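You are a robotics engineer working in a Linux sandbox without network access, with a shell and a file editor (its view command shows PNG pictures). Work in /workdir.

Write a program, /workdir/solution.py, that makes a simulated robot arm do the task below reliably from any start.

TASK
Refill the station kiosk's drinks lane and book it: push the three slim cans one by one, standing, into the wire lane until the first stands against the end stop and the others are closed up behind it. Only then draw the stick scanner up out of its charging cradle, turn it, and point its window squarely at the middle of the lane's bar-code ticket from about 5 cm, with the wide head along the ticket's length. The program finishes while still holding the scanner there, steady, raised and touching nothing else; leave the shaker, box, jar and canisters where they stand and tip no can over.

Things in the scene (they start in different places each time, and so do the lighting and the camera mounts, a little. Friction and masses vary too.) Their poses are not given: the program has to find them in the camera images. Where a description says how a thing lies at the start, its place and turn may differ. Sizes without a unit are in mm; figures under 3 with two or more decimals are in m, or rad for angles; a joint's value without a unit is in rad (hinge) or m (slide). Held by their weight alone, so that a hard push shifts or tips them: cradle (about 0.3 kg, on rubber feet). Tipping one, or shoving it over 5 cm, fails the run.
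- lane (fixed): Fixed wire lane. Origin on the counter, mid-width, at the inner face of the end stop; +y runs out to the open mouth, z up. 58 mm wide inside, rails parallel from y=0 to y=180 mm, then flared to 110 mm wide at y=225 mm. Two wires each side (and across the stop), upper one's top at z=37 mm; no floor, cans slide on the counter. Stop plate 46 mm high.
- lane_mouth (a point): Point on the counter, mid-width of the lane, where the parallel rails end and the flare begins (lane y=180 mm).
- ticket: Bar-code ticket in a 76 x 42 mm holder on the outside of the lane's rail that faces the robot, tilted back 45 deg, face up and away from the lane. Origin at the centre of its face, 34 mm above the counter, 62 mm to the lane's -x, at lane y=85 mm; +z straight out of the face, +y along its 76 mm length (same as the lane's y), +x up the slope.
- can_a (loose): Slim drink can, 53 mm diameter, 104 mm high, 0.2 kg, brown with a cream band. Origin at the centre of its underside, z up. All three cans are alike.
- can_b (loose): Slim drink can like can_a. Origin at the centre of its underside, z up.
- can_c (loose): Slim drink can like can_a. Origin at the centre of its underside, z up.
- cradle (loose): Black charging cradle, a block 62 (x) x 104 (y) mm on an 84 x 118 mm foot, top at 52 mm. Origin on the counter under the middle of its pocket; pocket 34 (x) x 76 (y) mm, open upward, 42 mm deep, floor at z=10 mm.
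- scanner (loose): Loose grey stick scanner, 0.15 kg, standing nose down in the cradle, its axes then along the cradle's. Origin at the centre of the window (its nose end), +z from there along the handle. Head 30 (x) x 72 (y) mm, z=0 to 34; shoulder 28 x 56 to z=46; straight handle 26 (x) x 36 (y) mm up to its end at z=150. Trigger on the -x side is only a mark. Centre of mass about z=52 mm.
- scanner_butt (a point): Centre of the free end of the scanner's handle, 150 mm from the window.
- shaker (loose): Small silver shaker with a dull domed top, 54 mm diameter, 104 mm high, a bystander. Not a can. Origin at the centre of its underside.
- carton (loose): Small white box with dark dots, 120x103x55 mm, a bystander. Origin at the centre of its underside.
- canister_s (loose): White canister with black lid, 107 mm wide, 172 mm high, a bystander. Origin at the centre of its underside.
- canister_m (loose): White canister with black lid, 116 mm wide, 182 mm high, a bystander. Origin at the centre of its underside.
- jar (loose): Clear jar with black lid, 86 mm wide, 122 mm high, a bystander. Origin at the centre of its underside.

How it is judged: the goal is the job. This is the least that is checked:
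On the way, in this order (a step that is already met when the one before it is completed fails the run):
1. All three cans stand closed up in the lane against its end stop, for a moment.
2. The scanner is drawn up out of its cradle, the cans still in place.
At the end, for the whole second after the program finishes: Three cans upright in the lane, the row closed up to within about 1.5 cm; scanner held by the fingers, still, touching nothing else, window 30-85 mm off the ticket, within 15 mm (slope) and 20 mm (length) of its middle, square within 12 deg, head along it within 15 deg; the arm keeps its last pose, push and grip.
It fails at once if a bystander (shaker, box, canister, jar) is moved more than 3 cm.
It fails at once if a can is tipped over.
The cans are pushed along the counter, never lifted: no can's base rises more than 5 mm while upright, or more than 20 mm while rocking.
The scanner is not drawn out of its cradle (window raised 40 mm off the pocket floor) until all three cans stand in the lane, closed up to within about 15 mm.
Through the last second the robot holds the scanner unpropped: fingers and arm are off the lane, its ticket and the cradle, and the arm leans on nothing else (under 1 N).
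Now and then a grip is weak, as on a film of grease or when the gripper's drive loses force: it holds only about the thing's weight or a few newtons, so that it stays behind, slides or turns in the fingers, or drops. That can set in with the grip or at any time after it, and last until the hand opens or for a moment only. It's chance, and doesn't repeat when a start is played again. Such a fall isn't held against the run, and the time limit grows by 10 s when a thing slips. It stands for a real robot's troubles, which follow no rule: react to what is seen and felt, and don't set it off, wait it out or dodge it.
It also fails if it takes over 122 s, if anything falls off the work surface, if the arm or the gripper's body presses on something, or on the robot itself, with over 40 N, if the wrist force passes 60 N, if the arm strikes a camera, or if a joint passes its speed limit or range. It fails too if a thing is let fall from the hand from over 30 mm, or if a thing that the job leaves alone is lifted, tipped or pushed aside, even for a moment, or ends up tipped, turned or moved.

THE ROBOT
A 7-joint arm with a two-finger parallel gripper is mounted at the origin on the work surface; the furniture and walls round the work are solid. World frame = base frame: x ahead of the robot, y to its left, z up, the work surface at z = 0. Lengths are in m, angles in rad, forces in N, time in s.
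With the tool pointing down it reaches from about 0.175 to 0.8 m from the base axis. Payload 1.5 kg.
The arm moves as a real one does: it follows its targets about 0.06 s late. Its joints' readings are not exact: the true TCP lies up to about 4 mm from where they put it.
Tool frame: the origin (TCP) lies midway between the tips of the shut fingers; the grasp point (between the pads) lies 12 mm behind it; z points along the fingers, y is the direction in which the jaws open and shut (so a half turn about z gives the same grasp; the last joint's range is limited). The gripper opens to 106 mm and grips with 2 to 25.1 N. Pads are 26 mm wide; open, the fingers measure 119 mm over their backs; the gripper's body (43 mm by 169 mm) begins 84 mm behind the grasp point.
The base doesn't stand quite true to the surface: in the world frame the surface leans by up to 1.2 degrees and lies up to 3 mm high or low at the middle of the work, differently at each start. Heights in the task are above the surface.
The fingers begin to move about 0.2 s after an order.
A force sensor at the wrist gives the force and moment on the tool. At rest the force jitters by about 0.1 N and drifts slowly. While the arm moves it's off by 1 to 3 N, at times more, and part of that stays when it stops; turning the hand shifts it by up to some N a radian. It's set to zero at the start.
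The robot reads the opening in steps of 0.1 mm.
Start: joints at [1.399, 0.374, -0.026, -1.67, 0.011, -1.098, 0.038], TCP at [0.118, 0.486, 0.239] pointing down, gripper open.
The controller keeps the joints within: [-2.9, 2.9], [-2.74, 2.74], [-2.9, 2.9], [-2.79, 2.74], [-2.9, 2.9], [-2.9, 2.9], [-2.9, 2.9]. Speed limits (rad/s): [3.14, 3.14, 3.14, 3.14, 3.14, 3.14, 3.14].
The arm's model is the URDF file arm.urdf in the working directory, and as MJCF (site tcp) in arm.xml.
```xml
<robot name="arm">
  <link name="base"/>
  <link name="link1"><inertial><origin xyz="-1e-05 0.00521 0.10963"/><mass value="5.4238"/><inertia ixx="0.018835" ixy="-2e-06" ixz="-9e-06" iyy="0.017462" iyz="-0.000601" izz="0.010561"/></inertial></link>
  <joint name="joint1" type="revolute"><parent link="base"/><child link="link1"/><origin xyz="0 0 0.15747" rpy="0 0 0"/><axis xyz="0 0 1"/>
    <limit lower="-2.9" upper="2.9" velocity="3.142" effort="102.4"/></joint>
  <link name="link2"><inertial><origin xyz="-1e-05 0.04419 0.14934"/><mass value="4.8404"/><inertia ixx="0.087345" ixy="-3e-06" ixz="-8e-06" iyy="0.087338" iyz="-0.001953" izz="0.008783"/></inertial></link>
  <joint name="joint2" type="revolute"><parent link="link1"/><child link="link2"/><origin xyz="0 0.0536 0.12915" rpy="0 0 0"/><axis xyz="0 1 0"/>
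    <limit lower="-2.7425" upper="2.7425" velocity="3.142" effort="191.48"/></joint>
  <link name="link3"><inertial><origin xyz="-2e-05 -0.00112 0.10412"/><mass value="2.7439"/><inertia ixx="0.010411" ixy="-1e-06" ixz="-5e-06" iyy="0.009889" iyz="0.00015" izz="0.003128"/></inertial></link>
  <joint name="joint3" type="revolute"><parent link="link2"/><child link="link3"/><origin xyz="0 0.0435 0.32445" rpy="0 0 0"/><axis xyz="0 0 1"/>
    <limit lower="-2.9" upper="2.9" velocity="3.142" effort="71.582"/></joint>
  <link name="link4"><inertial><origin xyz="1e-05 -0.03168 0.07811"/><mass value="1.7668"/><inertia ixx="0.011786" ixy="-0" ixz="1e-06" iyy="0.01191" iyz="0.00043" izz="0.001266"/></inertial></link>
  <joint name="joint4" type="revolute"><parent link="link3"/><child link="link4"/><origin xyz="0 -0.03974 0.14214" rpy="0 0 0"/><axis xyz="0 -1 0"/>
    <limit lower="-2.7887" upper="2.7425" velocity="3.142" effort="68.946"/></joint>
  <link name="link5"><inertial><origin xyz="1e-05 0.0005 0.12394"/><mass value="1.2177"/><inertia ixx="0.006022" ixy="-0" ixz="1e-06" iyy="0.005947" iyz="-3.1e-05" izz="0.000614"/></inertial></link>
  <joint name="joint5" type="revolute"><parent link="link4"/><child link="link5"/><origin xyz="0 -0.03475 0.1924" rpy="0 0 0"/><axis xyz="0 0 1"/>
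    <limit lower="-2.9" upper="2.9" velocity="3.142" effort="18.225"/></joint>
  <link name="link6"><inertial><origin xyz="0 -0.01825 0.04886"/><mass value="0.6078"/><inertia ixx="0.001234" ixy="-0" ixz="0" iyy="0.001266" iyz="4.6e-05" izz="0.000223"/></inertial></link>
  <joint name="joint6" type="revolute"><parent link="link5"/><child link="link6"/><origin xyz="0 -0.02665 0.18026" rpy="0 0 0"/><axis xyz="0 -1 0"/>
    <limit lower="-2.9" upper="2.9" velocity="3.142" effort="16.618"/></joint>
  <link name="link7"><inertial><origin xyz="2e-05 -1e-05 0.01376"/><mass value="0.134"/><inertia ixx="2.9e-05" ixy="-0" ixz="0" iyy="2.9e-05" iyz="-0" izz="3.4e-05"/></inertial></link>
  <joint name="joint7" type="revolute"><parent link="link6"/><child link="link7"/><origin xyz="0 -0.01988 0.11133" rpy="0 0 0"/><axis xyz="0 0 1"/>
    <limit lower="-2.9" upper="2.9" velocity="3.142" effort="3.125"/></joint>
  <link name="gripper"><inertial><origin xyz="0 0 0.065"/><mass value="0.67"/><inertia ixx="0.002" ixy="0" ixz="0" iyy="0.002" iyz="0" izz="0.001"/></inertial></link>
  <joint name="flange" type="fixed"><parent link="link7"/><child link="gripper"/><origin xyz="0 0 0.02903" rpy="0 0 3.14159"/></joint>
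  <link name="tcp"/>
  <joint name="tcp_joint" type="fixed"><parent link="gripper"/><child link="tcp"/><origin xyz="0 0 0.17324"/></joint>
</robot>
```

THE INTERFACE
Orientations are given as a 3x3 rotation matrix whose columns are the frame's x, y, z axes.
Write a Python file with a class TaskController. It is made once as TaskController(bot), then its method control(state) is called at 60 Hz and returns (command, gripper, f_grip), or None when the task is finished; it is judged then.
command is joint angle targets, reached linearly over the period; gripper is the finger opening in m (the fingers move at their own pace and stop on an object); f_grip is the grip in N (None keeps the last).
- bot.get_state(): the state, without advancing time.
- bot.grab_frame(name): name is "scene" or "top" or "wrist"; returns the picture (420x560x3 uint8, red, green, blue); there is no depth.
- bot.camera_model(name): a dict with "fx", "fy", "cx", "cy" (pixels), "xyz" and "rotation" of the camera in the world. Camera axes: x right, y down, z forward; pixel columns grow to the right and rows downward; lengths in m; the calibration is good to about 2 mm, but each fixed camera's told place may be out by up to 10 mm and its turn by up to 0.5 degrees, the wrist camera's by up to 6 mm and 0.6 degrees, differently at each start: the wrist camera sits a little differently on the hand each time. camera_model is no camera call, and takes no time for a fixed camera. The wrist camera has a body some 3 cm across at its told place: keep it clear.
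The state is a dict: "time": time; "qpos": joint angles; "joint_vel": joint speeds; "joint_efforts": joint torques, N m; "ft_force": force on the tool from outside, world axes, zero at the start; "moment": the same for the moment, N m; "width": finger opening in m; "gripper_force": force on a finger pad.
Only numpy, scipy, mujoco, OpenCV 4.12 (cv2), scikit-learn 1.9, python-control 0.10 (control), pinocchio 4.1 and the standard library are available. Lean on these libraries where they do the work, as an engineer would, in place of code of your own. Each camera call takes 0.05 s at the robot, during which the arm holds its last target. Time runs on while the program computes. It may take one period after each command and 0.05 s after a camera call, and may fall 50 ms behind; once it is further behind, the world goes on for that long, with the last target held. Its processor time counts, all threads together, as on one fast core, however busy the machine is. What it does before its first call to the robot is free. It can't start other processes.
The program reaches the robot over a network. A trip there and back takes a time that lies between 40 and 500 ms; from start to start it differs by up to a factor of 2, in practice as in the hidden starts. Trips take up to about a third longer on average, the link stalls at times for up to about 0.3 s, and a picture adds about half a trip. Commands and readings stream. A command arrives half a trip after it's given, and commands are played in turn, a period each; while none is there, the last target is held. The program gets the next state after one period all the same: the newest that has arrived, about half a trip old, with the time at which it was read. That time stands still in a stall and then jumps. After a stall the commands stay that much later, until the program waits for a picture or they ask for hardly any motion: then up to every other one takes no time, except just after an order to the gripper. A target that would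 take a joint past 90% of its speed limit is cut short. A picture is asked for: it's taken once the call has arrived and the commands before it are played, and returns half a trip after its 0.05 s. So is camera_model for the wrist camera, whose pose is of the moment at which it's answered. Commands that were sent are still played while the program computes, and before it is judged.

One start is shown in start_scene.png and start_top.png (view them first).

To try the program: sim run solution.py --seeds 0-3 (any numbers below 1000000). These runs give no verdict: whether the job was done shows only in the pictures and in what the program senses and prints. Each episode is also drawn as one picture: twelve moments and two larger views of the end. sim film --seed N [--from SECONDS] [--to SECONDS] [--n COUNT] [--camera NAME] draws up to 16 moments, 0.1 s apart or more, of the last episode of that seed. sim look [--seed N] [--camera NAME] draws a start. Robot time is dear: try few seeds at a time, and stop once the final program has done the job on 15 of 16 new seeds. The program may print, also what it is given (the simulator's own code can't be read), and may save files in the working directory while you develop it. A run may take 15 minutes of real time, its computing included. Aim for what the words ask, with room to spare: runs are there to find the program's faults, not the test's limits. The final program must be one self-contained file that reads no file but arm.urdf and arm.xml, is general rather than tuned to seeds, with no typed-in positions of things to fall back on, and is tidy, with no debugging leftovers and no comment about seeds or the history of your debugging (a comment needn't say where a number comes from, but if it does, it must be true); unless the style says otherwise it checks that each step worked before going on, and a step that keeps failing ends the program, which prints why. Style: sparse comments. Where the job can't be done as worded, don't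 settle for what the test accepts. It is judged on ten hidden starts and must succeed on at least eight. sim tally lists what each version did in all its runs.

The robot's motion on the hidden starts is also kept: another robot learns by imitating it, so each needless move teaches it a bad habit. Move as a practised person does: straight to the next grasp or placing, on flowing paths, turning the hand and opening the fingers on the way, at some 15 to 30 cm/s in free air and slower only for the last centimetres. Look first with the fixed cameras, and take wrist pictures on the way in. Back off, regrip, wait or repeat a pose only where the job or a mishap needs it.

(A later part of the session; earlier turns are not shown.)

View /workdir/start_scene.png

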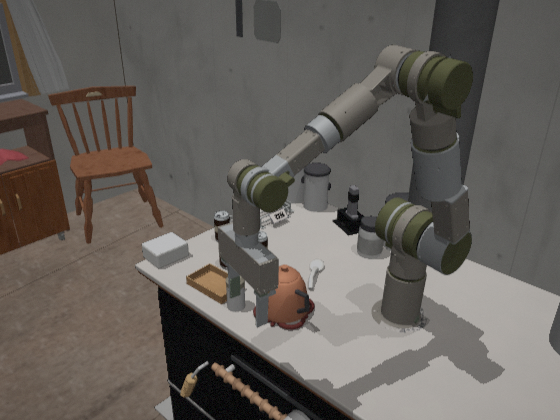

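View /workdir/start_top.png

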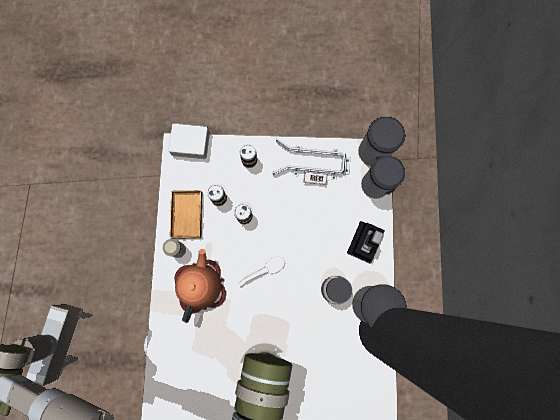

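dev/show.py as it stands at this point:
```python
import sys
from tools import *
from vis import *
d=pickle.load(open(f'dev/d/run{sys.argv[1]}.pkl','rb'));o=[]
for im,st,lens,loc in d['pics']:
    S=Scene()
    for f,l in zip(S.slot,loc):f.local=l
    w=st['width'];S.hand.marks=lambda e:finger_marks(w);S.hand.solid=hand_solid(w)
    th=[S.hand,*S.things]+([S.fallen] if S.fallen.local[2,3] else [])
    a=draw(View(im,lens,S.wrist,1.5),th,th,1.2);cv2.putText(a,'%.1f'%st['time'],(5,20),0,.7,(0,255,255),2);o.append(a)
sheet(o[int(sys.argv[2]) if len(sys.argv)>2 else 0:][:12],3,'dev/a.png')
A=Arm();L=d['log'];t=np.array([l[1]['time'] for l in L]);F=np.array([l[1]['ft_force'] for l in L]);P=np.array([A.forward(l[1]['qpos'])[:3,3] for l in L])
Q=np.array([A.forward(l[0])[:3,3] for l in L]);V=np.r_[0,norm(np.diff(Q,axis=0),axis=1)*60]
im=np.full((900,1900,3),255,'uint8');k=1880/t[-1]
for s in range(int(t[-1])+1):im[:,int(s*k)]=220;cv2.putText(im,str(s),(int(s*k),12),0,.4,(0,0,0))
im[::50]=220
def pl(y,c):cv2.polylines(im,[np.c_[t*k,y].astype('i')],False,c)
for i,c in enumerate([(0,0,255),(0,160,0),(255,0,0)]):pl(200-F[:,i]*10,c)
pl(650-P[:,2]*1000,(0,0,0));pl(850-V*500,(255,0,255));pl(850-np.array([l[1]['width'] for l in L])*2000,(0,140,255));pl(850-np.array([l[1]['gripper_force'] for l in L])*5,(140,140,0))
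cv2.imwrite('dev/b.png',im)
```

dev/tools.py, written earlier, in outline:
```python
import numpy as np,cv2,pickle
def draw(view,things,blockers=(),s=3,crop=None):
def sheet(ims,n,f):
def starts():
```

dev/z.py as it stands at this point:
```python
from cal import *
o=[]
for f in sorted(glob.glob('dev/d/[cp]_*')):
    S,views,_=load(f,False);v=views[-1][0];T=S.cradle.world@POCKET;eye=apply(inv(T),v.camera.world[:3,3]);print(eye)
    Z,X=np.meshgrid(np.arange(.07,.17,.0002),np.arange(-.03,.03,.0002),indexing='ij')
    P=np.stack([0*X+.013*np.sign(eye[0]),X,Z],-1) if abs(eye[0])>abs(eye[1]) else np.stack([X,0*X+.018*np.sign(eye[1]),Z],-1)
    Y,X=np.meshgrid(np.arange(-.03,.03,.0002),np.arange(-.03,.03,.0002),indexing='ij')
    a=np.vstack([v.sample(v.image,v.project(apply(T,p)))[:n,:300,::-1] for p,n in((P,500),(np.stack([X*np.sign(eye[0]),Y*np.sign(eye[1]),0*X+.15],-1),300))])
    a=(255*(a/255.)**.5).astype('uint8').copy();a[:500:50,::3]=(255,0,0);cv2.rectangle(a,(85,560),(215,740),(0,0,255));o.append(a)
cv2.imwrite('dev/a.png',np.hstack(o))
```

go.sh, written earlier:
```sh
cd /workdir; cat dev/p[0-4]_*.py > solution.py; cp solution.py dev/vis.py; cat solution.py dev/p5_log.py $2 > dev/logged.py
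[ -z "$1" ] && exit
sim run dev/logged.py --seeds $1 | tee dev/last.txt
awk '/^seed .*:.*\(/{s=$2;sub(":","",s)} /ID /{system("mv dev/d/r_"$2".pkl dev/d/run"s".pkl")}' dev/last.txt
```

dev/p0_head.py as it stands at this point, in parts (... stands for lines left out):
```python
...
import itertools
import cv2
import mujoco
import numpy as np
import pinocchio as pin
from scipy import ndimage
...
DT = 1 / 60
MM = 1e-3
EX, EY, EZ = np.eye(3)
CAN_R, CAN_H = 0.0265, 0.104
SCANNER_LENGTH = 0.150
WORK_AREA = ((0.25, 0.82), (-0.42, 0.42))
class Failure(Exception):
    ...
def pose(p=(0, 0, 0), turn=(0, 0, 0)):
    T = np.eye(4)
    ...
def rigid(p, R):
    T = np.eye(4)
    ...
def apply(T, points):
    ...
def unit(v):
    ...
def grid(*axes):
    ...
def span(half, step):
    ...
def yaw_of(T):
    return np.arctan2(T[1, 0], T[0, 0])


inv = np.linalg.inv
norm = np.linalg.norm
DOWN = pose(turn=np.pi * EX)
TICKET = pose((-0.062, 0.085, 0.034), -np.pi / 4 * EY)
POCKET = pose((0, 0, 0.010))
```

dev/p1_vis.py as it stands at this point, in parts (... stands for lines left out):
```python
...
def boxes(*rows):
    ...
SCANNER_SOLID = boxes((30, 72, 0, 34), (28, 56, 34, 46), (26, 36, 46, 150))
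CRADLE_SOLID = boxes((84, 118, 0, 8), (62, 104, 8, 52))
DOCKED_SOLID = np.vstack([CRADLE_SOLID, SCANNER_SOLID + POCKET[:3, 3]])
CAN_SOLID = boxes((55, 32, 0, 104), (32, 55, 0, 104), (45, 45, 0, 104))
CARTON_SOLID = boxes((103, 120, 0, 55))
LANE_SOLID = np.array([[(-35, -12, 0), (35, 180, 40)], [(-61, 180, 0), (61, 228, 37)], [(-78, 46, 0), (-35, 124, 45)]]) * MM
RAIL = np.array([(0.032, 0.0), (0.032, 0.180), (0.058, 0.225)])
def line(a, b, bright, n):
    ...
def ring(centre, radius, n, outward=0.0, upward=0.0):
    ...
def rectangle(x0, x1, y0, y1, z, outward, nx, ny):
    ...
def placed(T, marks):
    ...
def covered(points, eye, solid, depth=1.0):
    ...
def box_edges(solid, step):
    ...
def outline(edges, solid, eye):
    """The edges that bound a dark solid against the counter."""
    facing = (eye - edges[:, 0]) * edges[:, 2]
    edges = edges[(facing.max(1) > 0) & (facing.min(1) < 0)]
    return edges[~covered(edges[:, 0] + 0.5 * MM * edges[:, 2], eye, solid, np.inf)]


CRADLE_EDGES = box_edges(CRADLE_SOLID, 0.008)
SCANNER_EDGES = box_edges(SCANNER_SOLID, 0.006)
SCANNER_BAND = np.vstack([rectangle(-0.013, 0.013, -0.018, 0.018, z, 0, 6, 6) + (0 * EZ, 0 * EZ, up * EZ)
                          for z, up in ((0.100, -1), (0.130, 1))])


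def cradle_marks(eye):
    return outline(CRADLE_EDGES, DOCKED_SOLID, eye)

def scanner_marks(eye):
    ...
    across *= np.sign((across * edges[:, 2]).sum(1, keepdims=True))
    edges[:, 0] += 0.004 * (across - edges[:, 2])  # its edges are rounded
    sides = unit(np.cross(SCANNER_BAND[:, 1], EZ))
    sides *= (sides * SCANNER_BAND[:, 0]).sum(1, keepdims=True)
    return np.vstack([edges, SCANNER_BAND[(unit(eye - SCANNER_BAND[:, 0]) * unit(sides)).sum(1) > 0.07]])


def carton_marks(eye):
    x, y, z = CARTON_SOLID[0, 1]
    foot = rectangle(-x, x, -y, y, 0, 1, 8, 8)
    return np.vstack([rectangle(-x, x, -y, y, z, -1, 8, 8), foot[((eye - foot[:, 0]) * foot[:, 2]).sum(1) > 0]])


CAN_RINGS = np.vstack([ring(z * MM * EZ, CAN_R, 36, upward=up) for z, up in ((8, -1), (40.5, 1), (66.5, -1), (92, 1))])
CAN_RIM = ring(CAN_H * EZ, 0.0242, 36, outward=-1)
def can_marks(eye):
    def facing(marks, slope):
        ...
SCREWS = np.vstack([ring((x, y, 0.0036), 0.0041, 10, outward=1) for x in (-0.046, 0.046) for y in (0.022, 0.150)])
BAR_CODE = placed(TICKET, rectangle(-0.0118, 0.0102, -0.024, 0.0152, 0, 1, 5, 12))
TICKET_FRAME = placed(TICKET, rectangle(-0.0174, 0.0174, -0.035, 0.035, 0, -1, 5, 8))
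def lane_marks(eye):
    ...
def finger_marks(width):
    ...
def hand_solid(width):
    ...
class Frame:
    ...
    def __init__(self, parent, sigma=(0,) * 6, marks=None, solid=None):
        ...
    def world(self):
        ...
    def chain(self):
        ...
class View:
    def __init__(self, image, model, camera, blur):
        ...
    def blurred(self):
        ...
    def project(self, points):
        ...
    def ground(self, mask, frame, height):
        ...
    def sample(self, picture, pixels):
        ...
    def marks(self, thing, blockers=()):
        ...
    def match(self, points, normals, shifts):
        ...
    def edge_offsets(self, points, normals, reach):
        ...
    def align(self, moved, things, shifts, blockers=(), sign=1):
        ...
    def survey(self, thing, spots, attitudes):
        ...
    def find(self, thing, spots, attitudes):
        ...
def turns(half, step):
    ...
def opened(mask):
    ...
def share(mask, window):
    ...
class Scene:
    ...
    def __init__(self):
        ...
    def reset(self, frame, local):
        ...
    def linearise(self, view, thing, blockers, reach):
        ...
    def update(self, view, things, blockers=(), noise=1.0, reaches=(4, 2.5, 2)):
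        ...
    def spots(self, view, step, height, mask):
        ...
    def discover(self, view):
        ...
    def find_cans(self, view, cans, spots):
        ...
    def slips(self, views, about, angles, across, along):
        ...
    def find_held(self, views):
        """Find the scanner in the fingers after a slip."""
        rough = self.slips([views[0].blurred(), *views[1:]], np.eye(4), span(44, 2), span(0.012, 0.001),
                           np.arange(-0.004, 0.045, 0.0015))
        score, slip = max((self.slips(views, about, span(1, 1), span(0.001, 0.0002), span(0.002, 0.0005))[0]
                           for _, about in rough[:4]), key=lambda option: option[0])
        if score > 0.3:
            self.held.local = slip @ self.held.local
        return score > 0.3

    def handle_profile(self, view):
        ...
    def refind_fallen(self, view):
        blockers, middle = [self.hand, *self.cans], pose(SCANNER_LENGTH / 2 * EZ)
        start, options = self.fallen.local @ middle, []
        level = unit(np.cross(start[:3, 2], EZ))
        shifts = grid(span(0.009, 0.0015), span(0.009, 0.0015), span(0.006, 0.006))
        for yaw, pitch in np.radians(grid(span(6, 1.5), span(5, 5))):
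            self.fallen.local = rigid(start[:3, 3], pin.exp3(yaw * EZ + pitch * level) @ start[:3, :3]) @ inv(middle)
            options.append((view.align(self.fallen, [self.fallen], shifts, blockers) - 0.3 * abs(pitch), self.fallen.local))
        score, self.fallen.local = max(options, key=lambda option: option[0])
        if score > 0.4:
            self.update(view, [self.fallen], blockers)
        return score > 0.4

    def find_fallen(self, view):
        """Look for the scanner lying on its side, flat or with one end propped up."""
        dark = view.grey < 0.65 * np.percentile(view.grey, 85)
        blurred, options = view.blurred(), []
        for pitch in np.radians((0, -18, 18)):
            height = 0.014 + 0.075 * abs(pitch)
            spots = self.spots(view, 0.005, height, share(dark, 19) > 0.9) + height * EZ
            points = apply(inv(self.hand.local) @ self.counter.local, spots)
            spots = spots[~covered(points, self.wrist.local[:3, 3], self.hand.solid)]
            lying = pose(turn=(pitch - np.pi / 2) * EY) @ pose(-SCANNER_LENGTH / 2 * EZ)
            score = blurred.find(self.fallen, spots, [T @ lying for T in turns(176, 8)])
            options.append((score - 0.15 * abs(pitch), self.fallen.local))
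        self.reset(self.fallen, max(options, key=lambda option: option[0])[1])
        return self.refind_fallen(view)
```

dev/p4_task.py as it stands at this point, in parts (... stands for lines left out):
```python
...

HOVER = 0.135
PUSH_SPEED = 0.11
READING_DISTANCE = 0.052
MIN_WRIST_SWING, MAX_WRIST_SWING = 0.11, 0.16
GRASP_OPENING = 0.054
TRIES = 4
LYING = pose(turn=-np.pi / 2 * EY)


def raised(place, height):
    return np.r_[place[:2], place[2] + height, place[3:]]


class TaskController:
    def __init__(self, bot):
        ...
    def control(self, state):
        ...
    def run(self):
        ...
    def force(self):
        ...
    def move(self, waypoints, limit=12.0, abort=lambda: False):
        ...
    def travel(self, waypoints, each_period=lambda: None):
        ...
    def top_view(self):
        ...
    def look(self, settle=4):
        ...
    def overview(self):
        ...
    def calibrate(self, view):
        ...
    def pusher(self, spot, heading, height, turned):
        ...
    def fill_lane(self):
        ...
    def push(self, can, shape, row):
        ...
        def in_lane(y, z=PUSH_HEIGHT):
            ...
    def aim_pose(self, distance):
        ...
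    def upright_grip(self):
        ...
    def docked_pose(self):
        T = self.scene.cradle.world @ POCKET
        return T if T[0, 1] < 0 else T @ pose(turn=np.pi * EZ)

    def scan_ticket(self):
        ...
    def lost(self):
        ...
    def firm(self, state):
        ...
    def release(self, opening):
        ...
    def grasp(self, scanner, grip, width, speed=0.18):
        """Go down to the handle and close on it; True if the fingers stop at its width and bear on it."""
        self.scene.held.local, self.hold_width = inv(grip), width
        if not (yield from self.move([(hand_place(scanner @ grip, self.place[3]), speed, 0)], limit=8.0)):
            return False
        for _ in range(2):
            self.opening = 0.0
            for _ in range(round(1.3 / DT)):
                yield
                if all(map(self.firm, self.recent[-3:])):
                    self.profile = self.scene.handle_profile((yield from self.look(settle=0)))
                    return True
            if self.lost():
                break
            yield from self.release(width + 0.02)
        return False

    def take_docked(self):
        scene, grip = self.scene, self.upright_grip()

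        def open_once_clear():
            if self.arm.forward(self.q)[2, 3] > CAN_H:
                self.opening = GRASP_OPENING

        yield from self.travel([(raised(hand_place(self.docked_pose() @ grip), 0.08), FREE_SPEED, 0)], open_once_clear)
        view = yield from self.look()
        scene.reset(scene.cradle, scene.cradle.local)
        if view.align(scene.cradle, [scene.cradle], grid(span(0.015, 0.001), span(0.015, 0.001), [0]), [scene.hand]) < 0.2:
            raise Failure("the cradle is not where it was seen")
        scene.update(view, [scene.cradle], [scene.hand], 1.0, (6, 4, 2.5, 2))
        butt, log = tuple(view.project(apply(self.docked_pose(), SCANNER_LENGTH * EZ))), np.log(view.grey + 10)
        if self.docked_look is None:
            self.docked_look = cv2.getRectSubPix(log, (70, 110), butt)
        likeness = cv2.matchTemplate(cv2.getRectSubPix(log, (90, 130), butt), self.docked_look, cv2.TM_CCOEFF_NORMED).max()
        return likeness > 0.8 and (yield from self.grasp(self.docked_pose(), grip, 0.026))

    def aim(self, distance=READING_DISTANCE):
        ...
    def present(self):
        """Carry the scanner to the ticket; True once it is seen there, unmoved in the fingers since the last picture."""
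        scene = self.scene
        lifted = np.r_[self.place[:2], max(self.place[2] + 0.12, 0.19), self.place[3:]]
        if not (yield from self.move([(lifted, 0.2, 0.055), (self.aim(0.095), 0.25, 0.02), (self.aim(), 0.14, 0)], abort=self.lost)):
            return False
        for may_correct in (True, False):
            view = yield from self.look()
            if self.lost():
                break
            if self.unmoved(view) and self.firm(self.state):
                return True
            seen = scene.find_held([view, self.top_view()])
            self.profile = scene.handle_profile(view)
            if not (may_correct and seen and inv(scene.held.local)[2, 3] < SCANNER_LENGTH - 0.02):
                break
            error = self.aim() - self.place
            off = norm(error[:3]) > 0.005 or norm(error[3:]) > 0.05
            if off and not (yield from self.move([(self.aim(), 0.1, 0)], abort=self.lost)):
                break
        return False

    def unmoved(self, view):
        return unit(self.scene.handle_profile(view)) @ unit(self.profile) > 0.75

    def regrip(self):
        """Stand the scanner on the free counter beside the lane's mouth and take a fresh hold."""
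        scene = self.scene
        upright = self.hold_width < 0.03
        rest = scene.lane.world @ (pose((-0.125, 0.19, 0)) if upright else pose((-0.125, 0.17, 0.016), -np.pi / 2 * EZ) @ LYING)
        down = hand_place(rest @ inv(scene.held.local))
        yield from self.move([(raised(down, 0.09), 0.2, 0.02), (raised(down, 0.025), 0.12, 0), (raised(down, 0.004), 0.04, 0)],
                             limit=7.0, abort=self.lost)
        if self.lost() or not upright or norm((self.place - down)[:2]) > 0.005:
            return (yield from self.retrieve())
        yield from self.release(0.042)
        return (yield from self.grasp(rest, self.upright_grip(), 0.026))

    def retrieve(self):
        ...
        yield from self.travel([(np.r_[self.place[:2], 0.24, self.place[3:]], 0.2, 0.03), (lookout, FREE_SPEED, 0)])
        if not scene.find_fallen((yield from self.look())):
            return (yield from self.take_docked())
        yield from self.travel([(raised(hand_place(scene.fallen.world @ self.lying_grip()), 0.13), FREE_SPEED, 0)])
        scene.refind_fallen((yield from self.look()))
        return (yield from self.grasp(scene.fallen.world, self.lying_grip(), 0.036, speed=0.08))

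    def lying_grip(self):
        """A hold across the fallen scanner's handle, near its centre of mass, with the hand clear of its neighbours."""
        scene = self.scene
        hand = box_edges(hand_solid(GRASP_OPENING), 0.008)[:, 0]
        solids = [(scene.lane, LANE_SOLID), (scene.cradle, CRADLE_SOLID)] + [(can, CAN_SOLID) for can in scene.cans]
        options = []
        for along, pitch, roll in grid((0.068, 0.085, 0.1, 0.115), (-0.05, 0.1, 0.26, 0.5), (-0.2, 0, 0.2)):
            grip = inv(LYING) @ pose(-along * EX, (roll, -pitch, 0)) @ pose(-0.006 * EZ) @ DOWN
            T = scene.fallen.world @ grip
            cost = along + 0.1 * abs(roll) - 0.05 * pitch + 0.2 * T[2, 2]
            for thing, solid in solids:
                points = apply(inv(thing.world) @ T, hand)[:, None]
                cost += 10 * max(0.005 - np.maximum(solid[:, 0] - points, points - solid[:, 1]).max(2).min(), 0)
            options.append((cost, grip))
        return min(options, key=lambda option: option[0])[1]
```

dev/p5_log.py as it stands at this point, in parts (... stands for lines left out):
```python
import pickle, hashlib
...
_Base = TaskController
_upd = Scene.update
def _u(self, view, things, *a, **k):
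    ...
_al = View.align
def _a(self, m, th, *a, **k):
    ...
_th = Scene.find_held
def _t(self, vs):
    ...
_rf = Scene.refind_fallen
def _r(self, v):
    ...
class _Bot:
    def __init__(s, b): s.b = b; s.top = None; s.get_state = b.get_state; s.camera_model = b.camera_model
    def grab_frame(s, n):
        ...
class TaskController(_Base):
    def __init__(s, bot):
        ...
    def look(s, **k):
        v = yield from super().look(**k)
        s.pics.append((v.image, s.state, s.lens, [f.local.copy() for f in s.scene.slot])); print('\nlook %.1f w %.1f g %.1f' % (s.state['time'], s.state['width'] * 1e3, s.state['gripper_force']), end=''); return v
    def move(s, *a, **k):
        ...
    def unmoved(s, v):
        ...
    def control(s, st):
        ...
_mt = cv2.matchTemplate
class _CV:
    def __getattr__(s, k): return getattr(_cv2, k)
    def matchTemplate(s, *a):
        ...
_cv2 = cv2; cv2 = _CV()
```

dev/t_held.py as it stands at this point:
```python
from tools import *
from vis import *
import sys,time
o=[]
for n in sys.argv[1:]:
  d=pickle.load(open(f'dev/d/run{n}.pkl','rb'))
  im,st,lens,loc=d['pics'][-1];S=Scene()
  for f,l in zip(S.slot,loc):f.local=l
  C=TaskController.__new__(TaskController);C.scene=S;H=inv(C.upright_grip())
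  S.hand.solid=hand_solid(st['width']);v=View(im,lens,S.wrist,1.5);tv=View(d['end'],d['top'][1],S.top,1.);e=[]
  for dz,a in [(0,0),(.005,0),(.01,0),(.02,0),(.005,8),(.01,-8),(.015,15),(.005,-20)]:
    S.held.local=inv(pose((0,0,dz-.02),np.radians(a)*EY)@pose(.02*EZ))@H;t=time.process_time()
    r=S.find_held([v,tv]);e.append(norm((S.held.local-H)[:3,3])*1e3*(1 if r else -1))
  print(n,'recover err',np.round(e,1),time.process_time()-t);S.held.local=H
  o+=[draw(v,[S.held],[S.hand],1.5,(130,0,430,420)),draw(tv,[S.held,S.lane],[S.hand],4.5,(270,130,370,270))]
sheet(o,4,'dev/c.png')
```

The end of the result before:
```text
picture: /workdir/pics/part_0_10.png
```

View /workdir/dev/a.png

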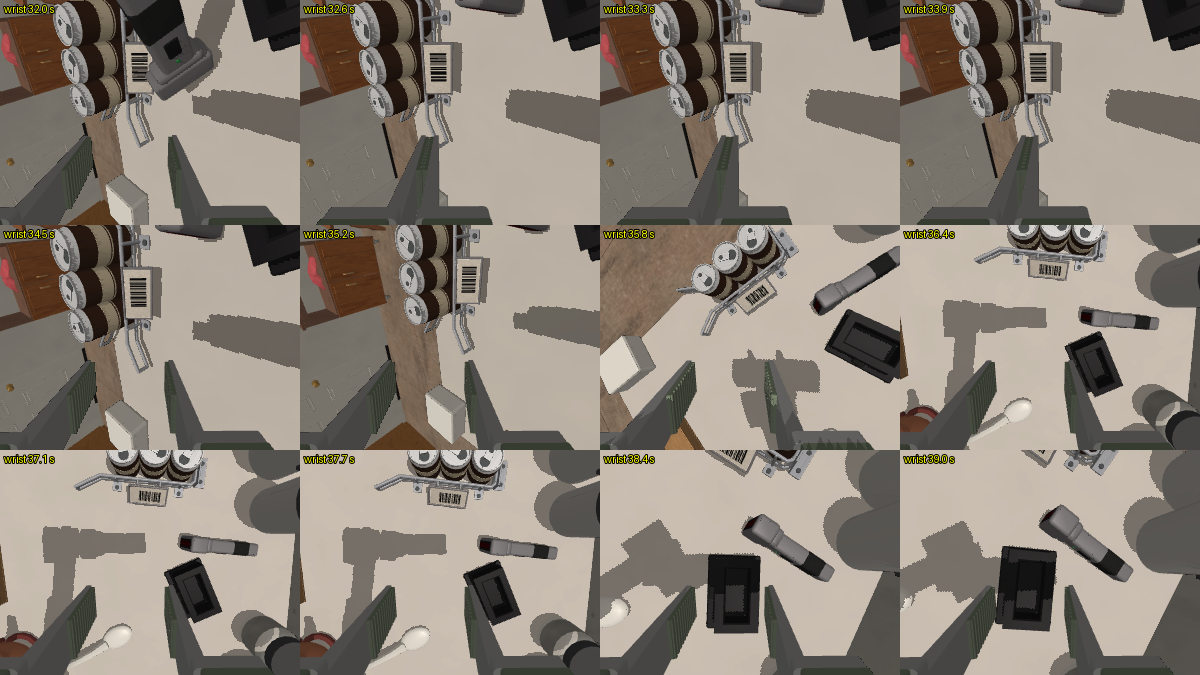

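```bash
cd /workdir; python - <<'E'
s=open('dev/p0_head.py').read()
s=s.replace("POCKET = pose((0, 0, 0.010))\n","POCKET = pose((0, 0, 0.010))\nFLAT = pose(turn=-np.pi / 2 * EY)\nON_EDGE = FLAT @ pose(turn=-np.pi / 2 * EZ)\n")
open('dev/p0_head.py','w').write(s)
s=open('dev/p1_vis.py').read()
s=s.replace("((0.100, -1), (0.130, 1))","((0.098, -1), (0.1285, 1))")
s=s.replace('''        if score > 0.3:
            self.held.local = slip @ self.held.local
        return score > 0.3''','''        if score > 0.5:
            self.held.local = slip @ self.held.local
        return score > 0.5''')
s=s.replace('''        if score > 0.4:
            self.update(view, [self.fallen], blockers)
        return score > 0.4''','''        if score < 0.4:
            return False
        fit, = self.update(view, [self.fallen], blockers)
        self.fallen.local = pose(max(-lowest(self.fallen.local), 0) * EZ) @ self.fallen.local
        return fit > 0.55''')
a=s.index("    def find_fallen")
s=s[:a]+'''    def find_fallen(self, view):
        """Look for the scanner lying flat, propped up at either end, on its edge or standing."""
        dark = share(view.grey < 0.7 * np.percentile(view.grey, 85), 15) > 0.9
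        blurred, options = view.blurred(), []
        for side, pitch in ((FLAT, 0), (FLAT, -18), (FLAT, 22), (ON_EDGE, -9), (FLAT, 90)):
            attitude = pose(turn=np.radians(pitch) * EY) @ side @ pose(-SCANNER_LENGTH / 2 * EZ)
            height = -lowest(attitude)
            spots = self.spots(view, 0.005, height, dark) + height * EZ
            hidden = covered(apply(inv(self.hand.local) @ self.counter.local, spots), self.wrist.local[:3, 3], self.hand.solid)
            on_cradle = (abs(apply(inv(self.cradle.local), spots)) < CRADLE_SOLID[0, 1])[:, :2].all(1)
            score = blurred.find(self.fallen, spots[~hidden & ~on_cradle], [T @ attitude for T in turns(176, 8)])
            options.append((score - 0.002 * abs(pitch), self.fallen.local))
        self.reset(self.fallen, max(options, key=lambda option: option[0])[1])
        return self.refind_fallen(view)


'''
s=s.replace("def carton_marks",'''def lowest(scanner_pose):
    return apply(scanner_pose, SCANNER_EDGES[:, 0])[:, 2].min()


def carton_marks''')
open('dev/p1_vis.py','w').write(s)

s=open('dev/p4_task.py').read()
s=s.replace("LYING = pose(turn=-np.pi / 2 * EY)\n","")
s=s.replace('''        T = self.scene.cradle.world @ POCKET
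        return T if T[0, 1] < 0 else T @ pose(turn=np.pi * EZ)''','''        return facing_robot(self.scene.cradle.world @ POCKET)''')
s=s.replace("class TaskController",'''def facing_robot(upright):
    """Of the two like poses of an upright scanner, the one with y towards the robot."""
    return upright if upright[0, 1] < 0 else upright @ pose(turn=np.pi * EZ)


class TaskController''')
a=s.index("    def regrip");b=s.index("    def lying_grip")
s=s[:a]+'''    def put_down(self, attitude):
        """Lower the scanner on to the counter beside the lane's mouth; gives its pose there, or None if cut short."""
        rest = self.scene.lane.world @ pose((-0.14, 0.175, -lowest(attitude))) @ attitude
        down = hand_place(rest @ inv(self.scene.held.local))
        way = [(raised(self.place, 0.15), 0.2, 0.04)] if self.place[2] < 0.08 else []
        way += [(raised(down, 0.11), 0.22, 0.03), (raised(down, 0.025), 0.14, 0), (raised(down, 0.004), 0.04, 0)]
        return rest if (yield from self.move(way, abort=self.lost)) else None

    def regrip(self):
        if self.hold_width > 0.03:
            yield from self.put_down(pose(turn=-np.pi / 2 * EZ) @ FLAT)
        elif (rest := (yield from self.put_down(np.eye(4)))) is not None:
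            yield from self.release(0.042)
            return (yield from self.grasp(rest, self.upright_grip(), 0.026))
        return (yield from self.retrieve())

    def retrieve(self):
        """Look for a scanner that is out of the hand, and take it from its cradle or from the counter."""
        scene = self.scene
        over_cradle = norm((self.arm.forward(self.recent[0]["qpos"]) - scene.cradle.world)[:2, 3]) < 0.025
        yield from self.release(GRASP_OPENING)
        if over_cradle and (yield from self.take_docked()):
            return True
        back = np.r_[apply(hand_pose(self.place), -0.04 * EZ), self.place[3:]]
        middle = (self.place[:2] + self.aim_pose(0.1)[:2, 3]) / 2
        lookout = np.r_[middle - (0.03, 0), 0.3, 0, 0, -0.1]
        yield from self.travel([(back, 0.15, 0.015), (raised(back, max(0.21 - back[2], 0.02)), 0.25, 0.04), (lookout, FREE_SPEED, 0)])
        if not scene.find_fallen((yield from self.look())):
            return not over_cradle and (yield from self.take_docked())

        def target():
            if up == 2:
                return facing_robot(scene.fallen.world), self.upright_grip(), 0.026
            return scene.fallen.world, self.lying_grip(ON_EDGE if up else FLAT), 0.026 if up else 0.036

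        up = scene.fallen.local[2, :3].argmax()
        scanner, grip, _ = target()
        yield from self.travel([(raised(hand_place(scanner @ grip), 0.13), FREE_SPEED, 0)])
        holding = scene.refind_fallen((yield from self.look())) and (yield from self.grasp(*target(), speed=0.08))
        if holding and up == 1:  # held by its edge it cannot be aimed, so it is rolled on to its side first
            yield from self.put_down(pose(turn=-np.pi / 2 * EZ) @ pose(turn=-0.65 * EX) @ ON_EDGE)
            return False
        return holding

'''+s[b:]
s=s.replace("def lying_grip(self):","def lying_grip(self, side):").replace("inv(LYING)","inv(side)").replace("TRIES = 4","TRIES = 5")
s=s.replace('''            if self.lost():
                break
            if self.unmoved''','''            if self.lost():
                break
            if self.unmoved''')
s=s.replace('''            self.profile = scene.handle_profile(view)
''','''            self.profile, self.state = scene.handle_profile(view), self.bot.get_state()
''')
open('dev/p4_task.py','w').write(s)
s=open('dev/p5_log.py').read()
s=s.replace("        s.pics.append((v.image","        pickle.dump(dict(top=s.bot.top, log=s.log, pics=s.pics + [(v.image, s.state, s.lens, [f.local.copy() for f in s.scene.slot])]), open('dev/d/runlast.pkl', 'wb')) if len(s.pics) > 4 else 0\n        s.pics.append((v.image")
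open('dev/p5_log.py','w').write(s)
E
(cat dev/inj_miss.py dev/inj_t.py; echo "T0,TN,WW=100,30,.06") > dev/inj.py; bash dev/go.sh 10-10 dev/inj.py; python dev/show.py last 4
```

View /workdir/dev/a.png

```text
seed 10: ran (50.94 s, 3.17 s of it while the program computed)
  peaks (forces smoothed over 0.04 s; joint_speed as a share of its limit): {'wrist_N': 9.35, 'joint_speed': 0.64}
  printed:
      fit [0.98 1.   0.94 0.9  1.  ]
    look 4.3 w 33.0 g 0.0  align 0.70 [ 3. -4.  3.]  fit [0.88]  align 0.59 [ 0. -0.  0.]  fit [0.89 1.   0.98 0.98 0.92]
    look 18.6 w 33.0 g 0.0  fit [0.96]
    look 24.9 w 33.0 g 0.9
    look 27.7 w 54.0 g 0.0  align 0.79 [0. 0. 0.]  fit [0.85]  like 1.00
    look 29.7 w 25.9 g 4.0
    look 32.5 w 39.4 g 0.0  same -0.38  held False [0. 0. 0.] [ 0. -0.  0.] [-0.009999999776482582, 0.0]No firm hold on the scanner; taking it again
    
    look 36.0 w 54.0 g 0.0  fallen False [ 0.6792 -0.173   0.0282] [ 0.0691  0.9952 -0.0699] [0.1875]
    look 38.7 w 54.0 g 0.0  align 0.85 [-2.  1. -0.]  fit [0.91]  like 0.79No firm hold on the scanner; taking it again
    
    look 40.4 w 54.0 g 0.0  fit [0.97]  fallen True [ 0.5541 -0.0826 -0.004 ] [ 0.0017 -0.0019  1.    ] [0.7573]
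    look 43.4 w 54.0 g 0.0  fit [0.99]  fallen True [ 0.5526 -0.0834 -0.0025] [ 0.0005 -0.0017  1.    ] [0.8264]
    look 46.5 w 25.9 g 25.0
    look 49.0 w 25.9 g 25.0  same 0.95Done: lane filled, scanner on the ticket
    
    ID 57a249
seed 10 drawn, picture: /workdir/pics/film_30_10.png
1 run
```

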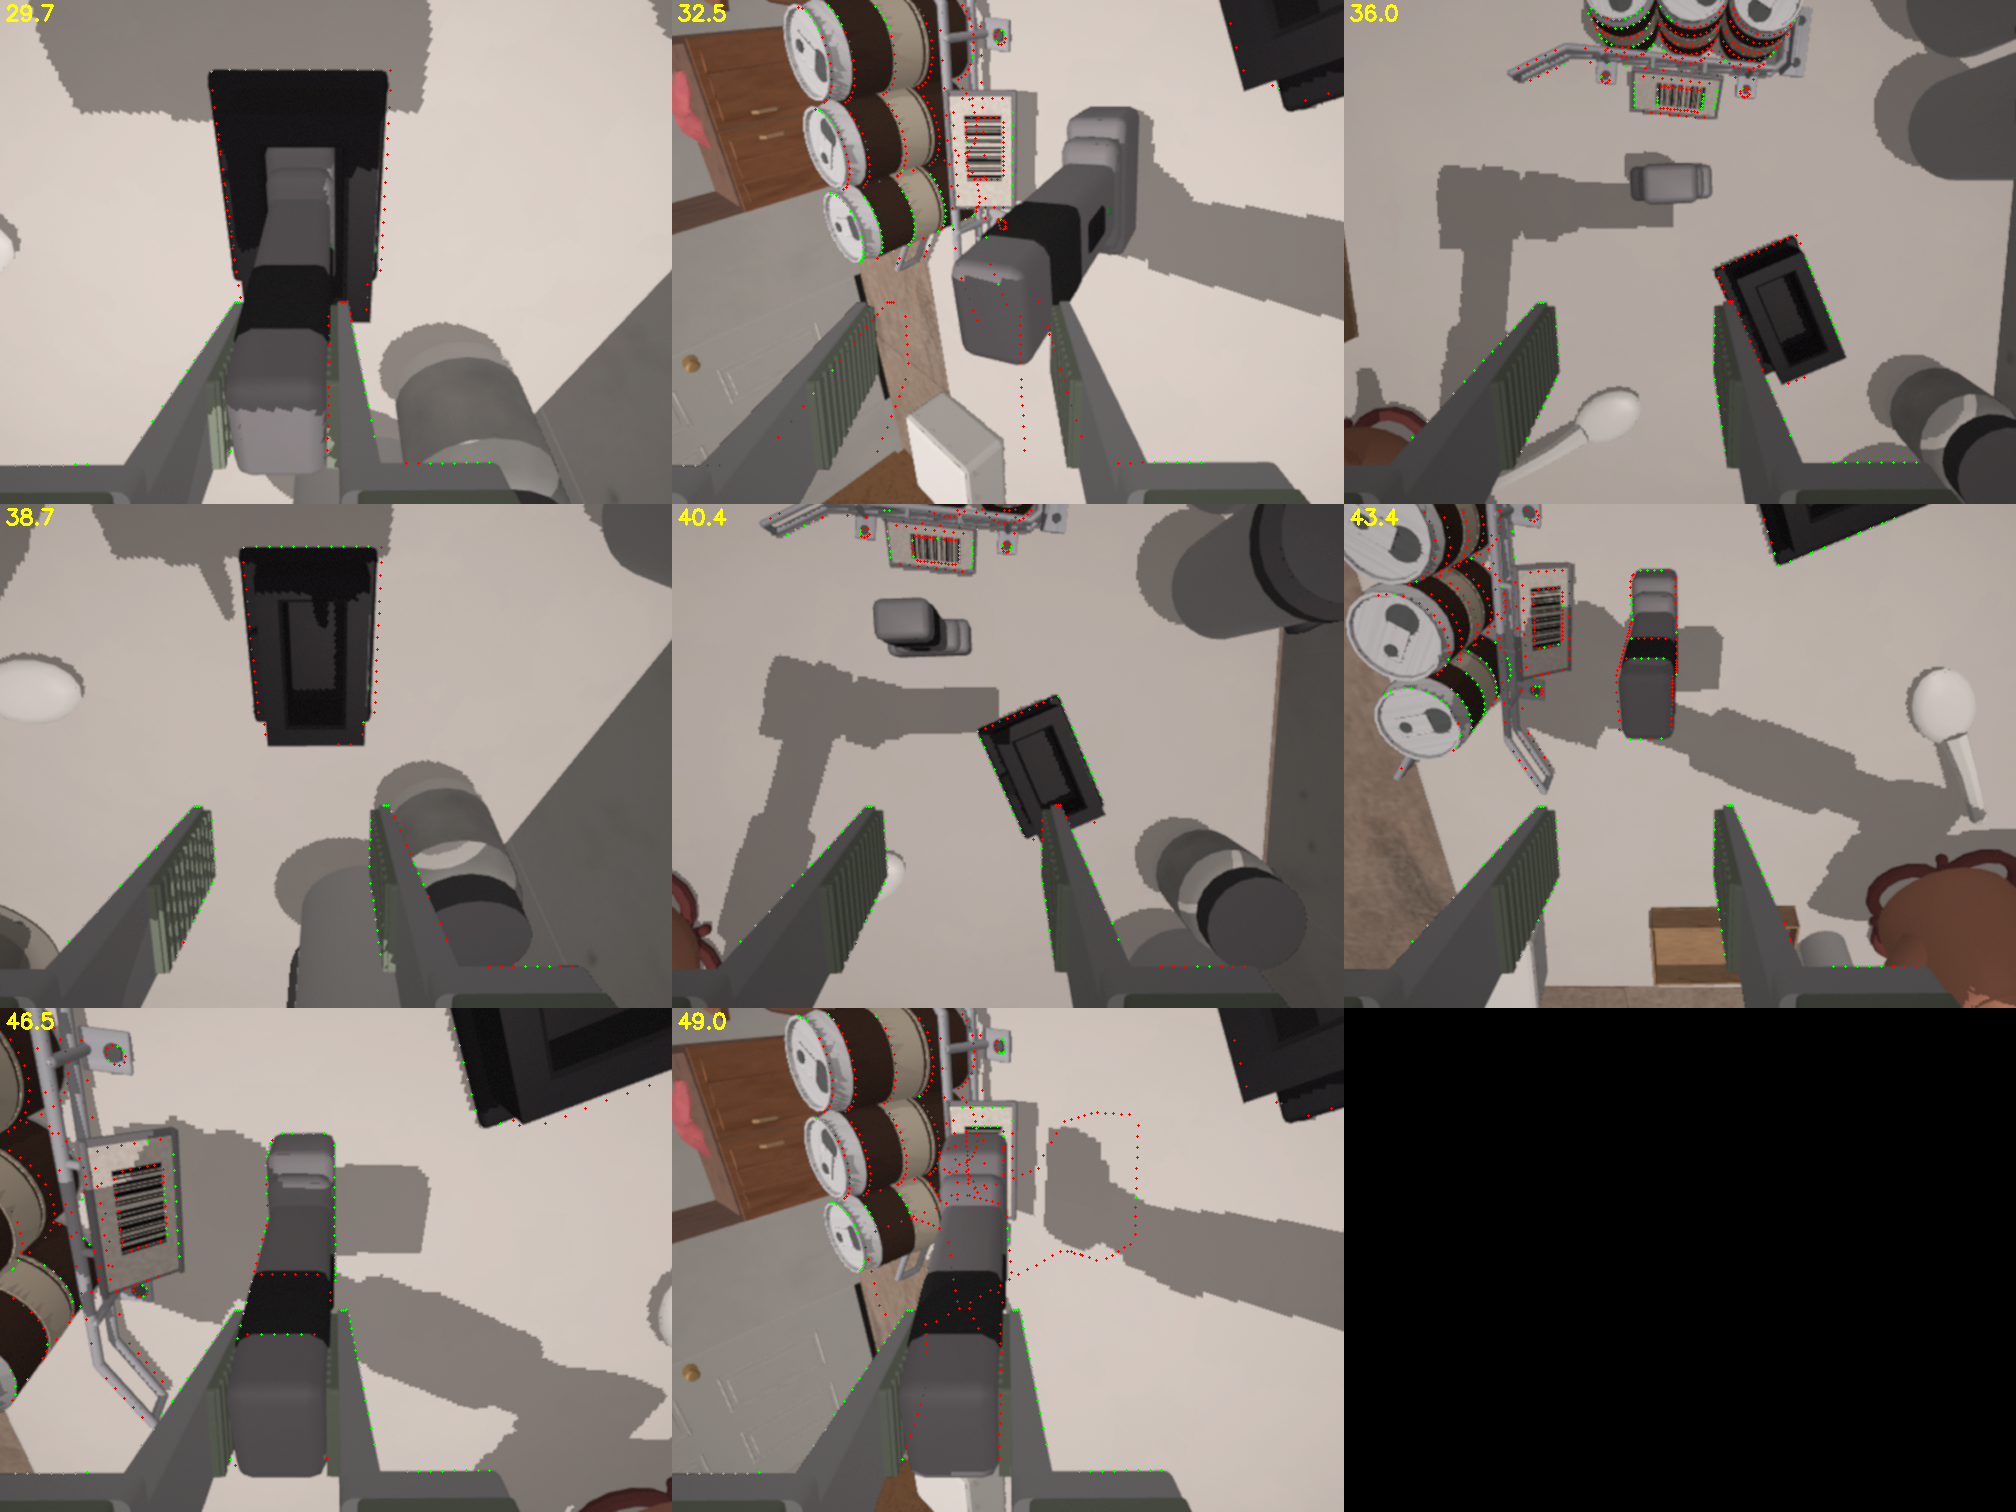

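```bash
cd /workdir; python - <<'E'
s=open('dev/p1_vis.py').read()
s=s.replace('''            score = blurred.find(self.fallen, spots[~hidden & ~on_cradle], [T @ attitude for T in turns(176, 8)])
            options.append((score - 0.002 * abs(pitch), self.fallen.local))''','''            in_lane = (abs(apply(inv(self.lane.local), spots)[:, :2] - (0, 0.09)) < (0.03, 0.09)).all(1)
            score = blurred.find(self.fallen, spots[~(hidden | on_cradle | in_lane)], [T @ attitude for T in turns(176, 8)])
            options.append((score - doubt, self.fallen.local))''')
s=s.replace("for side, pitch in ((FLAT, 0), (FLAT, -18), (FLAT, 22), (ON_EDGE, -9), (FLAT, 90)):","for side, pitch, doubt in ((FLAT, 0, 0), (FLAT, -18, 0.04), (FLAT, 22, 0.04), (ON_EDGE, -9, 0.02), (FLAT, 90, 0.08)):")
open('dev/p1_vis.py','w').write(s)
s=open('dev/p4_task.py').read()
s=s.replace('''look(settle=0)))
                    return True
''','''look(settle=0)))
                    if self.firm(self.state):
                        return True
                    break
''')
s=s.replace('''                break
            yield from self.release(width + 0.02)''','''                break
            print("The grip is weak; closing again")
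            yield from self.release(width + 0.02)''')
s=s.replace("butt, log = tuple(view.project(apply(self.docked_pose(), SCANNER_LENGTH * EZ)))","band, log = tuple(view.project(apply(self.docked_pose(), (0, -0.018, 0.115))))").replace("(70, 110), butt","(30, 60), band").replace("(90, 130), butt","(44, 74), band").replace("likeness > 0.8","likeness > 0.7")
open('dev/p4_task.py','w').write(s)
E
bash dev/go.sh; cat > dev/z.py <<'E'
from tools import *
from vis import *
def get(n,t):
    d=pickle.load(open(f'dev/d/run{n}.pkl','rb'));im,st,lens,loc=min(d['pics'],key=lambda p:abs(p[1]['time']-t));S=Scene();S.cov*=1e-3
    for f,l in zip(S.slot,loc):f.local=l
    S.hand.solid=hand_solid(st['width']);return S,View(im,lens,S.wrist,1.5)
def patch(n,t,sz):
    S,v=get(n,t);return cv2.getRectSubPix(np.log(v.grey+10),sz,tuple(v.project(apply(facing_robot(S.cradle.world@POCKET),(0,-.018,.115)))))
for n,a,b in((125,26.6,31.7),(10,27.7,38.7)):print(n,cv2.matchTemplate(patch(n,b,(44,74)),patch(n,a,(30,60)),cv2.TM_CCOEFF_NORMED).max())
f0=View.find
def f(*a):
    r=f0(*a);print('%.2f'%r,end=' ');return r
View.find=f
for n,t in((10,36),(10,40.4),(5,29.8),(179,28.6)):
    S,v=get(n,t);print(n,S.find_fallen(v),S.fallen.world[:3,3],S.fallen.local[:3,2])
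E
OPENBLAS_NUM_THREADS=1 python dev/z.py
cat > dev/inj.py <<'E'
_L3 = TaskController
class TaskController(_L3):
    done = False
    def present(s):
        if s.done: return (yield from super().present())
        s.done = True
        yield from s.travel([(raised(s.place, .12), .2, 0)])
        A = pose((0, -.08, 0)) @ pose(turn=-.85 * EX)
        yield from s.put_down(A)
        s.opening = .034; yield from range(60)
        yield from s.travel([(raised(s.place, .1), .2, 0)]); s.opening = 0; yield from range(40)
        return False
E
bash dev/go.sh 11-11 dev/inj.py; python dev/show.py last 3
```

View /workdir/dev/a.png

```text
125 0.87277114
10 0.3119936
0.35 0.38 0.34 0.37 0.50 10 True [ 0.554 -0.084  0.   ] [-0.001 -0.004  1.   ]
0.34 0.36 0.34 0.40 0.67 10 True [ 0.554 -0.083 -0.004] [ 0.002 -0.002  1.   ]
0.57 0.52 0.68 0.45 0.52 5 True [ 0.529 -0.187  0.012] [ 0.731 -0.552  0.401]
0.70 0.64 0.63 0.50 0.54 179 True [ 0.449 -0.069  0.011] [-0.241  0.97  -0.008]
seed 11: ran (57.3 s, 4.04 s of it while the program computed)
  peaks (forces smoothed over 0.04 s; joint_speed as a share of its limit): {'wrist_N': 4.3, 'joint_speed': 0.64}
  printed:
      fit [0.92 1.   0.96 0.92 0.92]
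    look 4.0 w 33.0 g 0.0  align 0.49 [5. 1. 3.]  fit [0.72]  align 0.48 [12.  2. -6.]  fit [0.86 0.92 0.86 0.79 0.96]
    look 20.1 w 33.0 g 1.4
    look 22.6 w 54.0 g 0.0  align 0.83 [0. 2. 0.]  fit [0.87]  like 1.00
    look 24.4 w 25.9 g 24.8No firm hold on the scanner; taking it again
    
    look 34.0 w 54.0 g 0.0  fit [0.97]  fallen True [ 0.5129 -0.0724  0.0358] [ 0.179   0.9715 -0.1553] [0.8118]
    look 37.4 w 54.0 g 0.0  fit [0.93]  fallen True [ 0.5124 -0.0752  0.0333] [ 0.1802  0.9806 -0.0773] [0.6848]
    look 40.4 w 25.9 g 25.0No firm hold on the scanner; taking it again
    
    look 46.2 w 54.0 g 0.0  fit [1.]  fallen True [ 0.5313 -0.0509  0.0109] [ 0.0531  0.9985 -0.0158] [0.7897]
    look 49.6 w 54.0 g 0.0  fit [0.92]  fallen True [ 0.5326 -0.0511  0.0116] [ 0.0532  0.9983 -0.0239] [0.8127]
    look 52.5 w 35.9 g 25.0
    look 55.5 w 35.9 g 25.0  same 0.95Done: lane filled, scanner on the ticket
    
    ID c20a76
seed 11 drawn, picture: /workdir/pics/film_31_11.png
1 run
```

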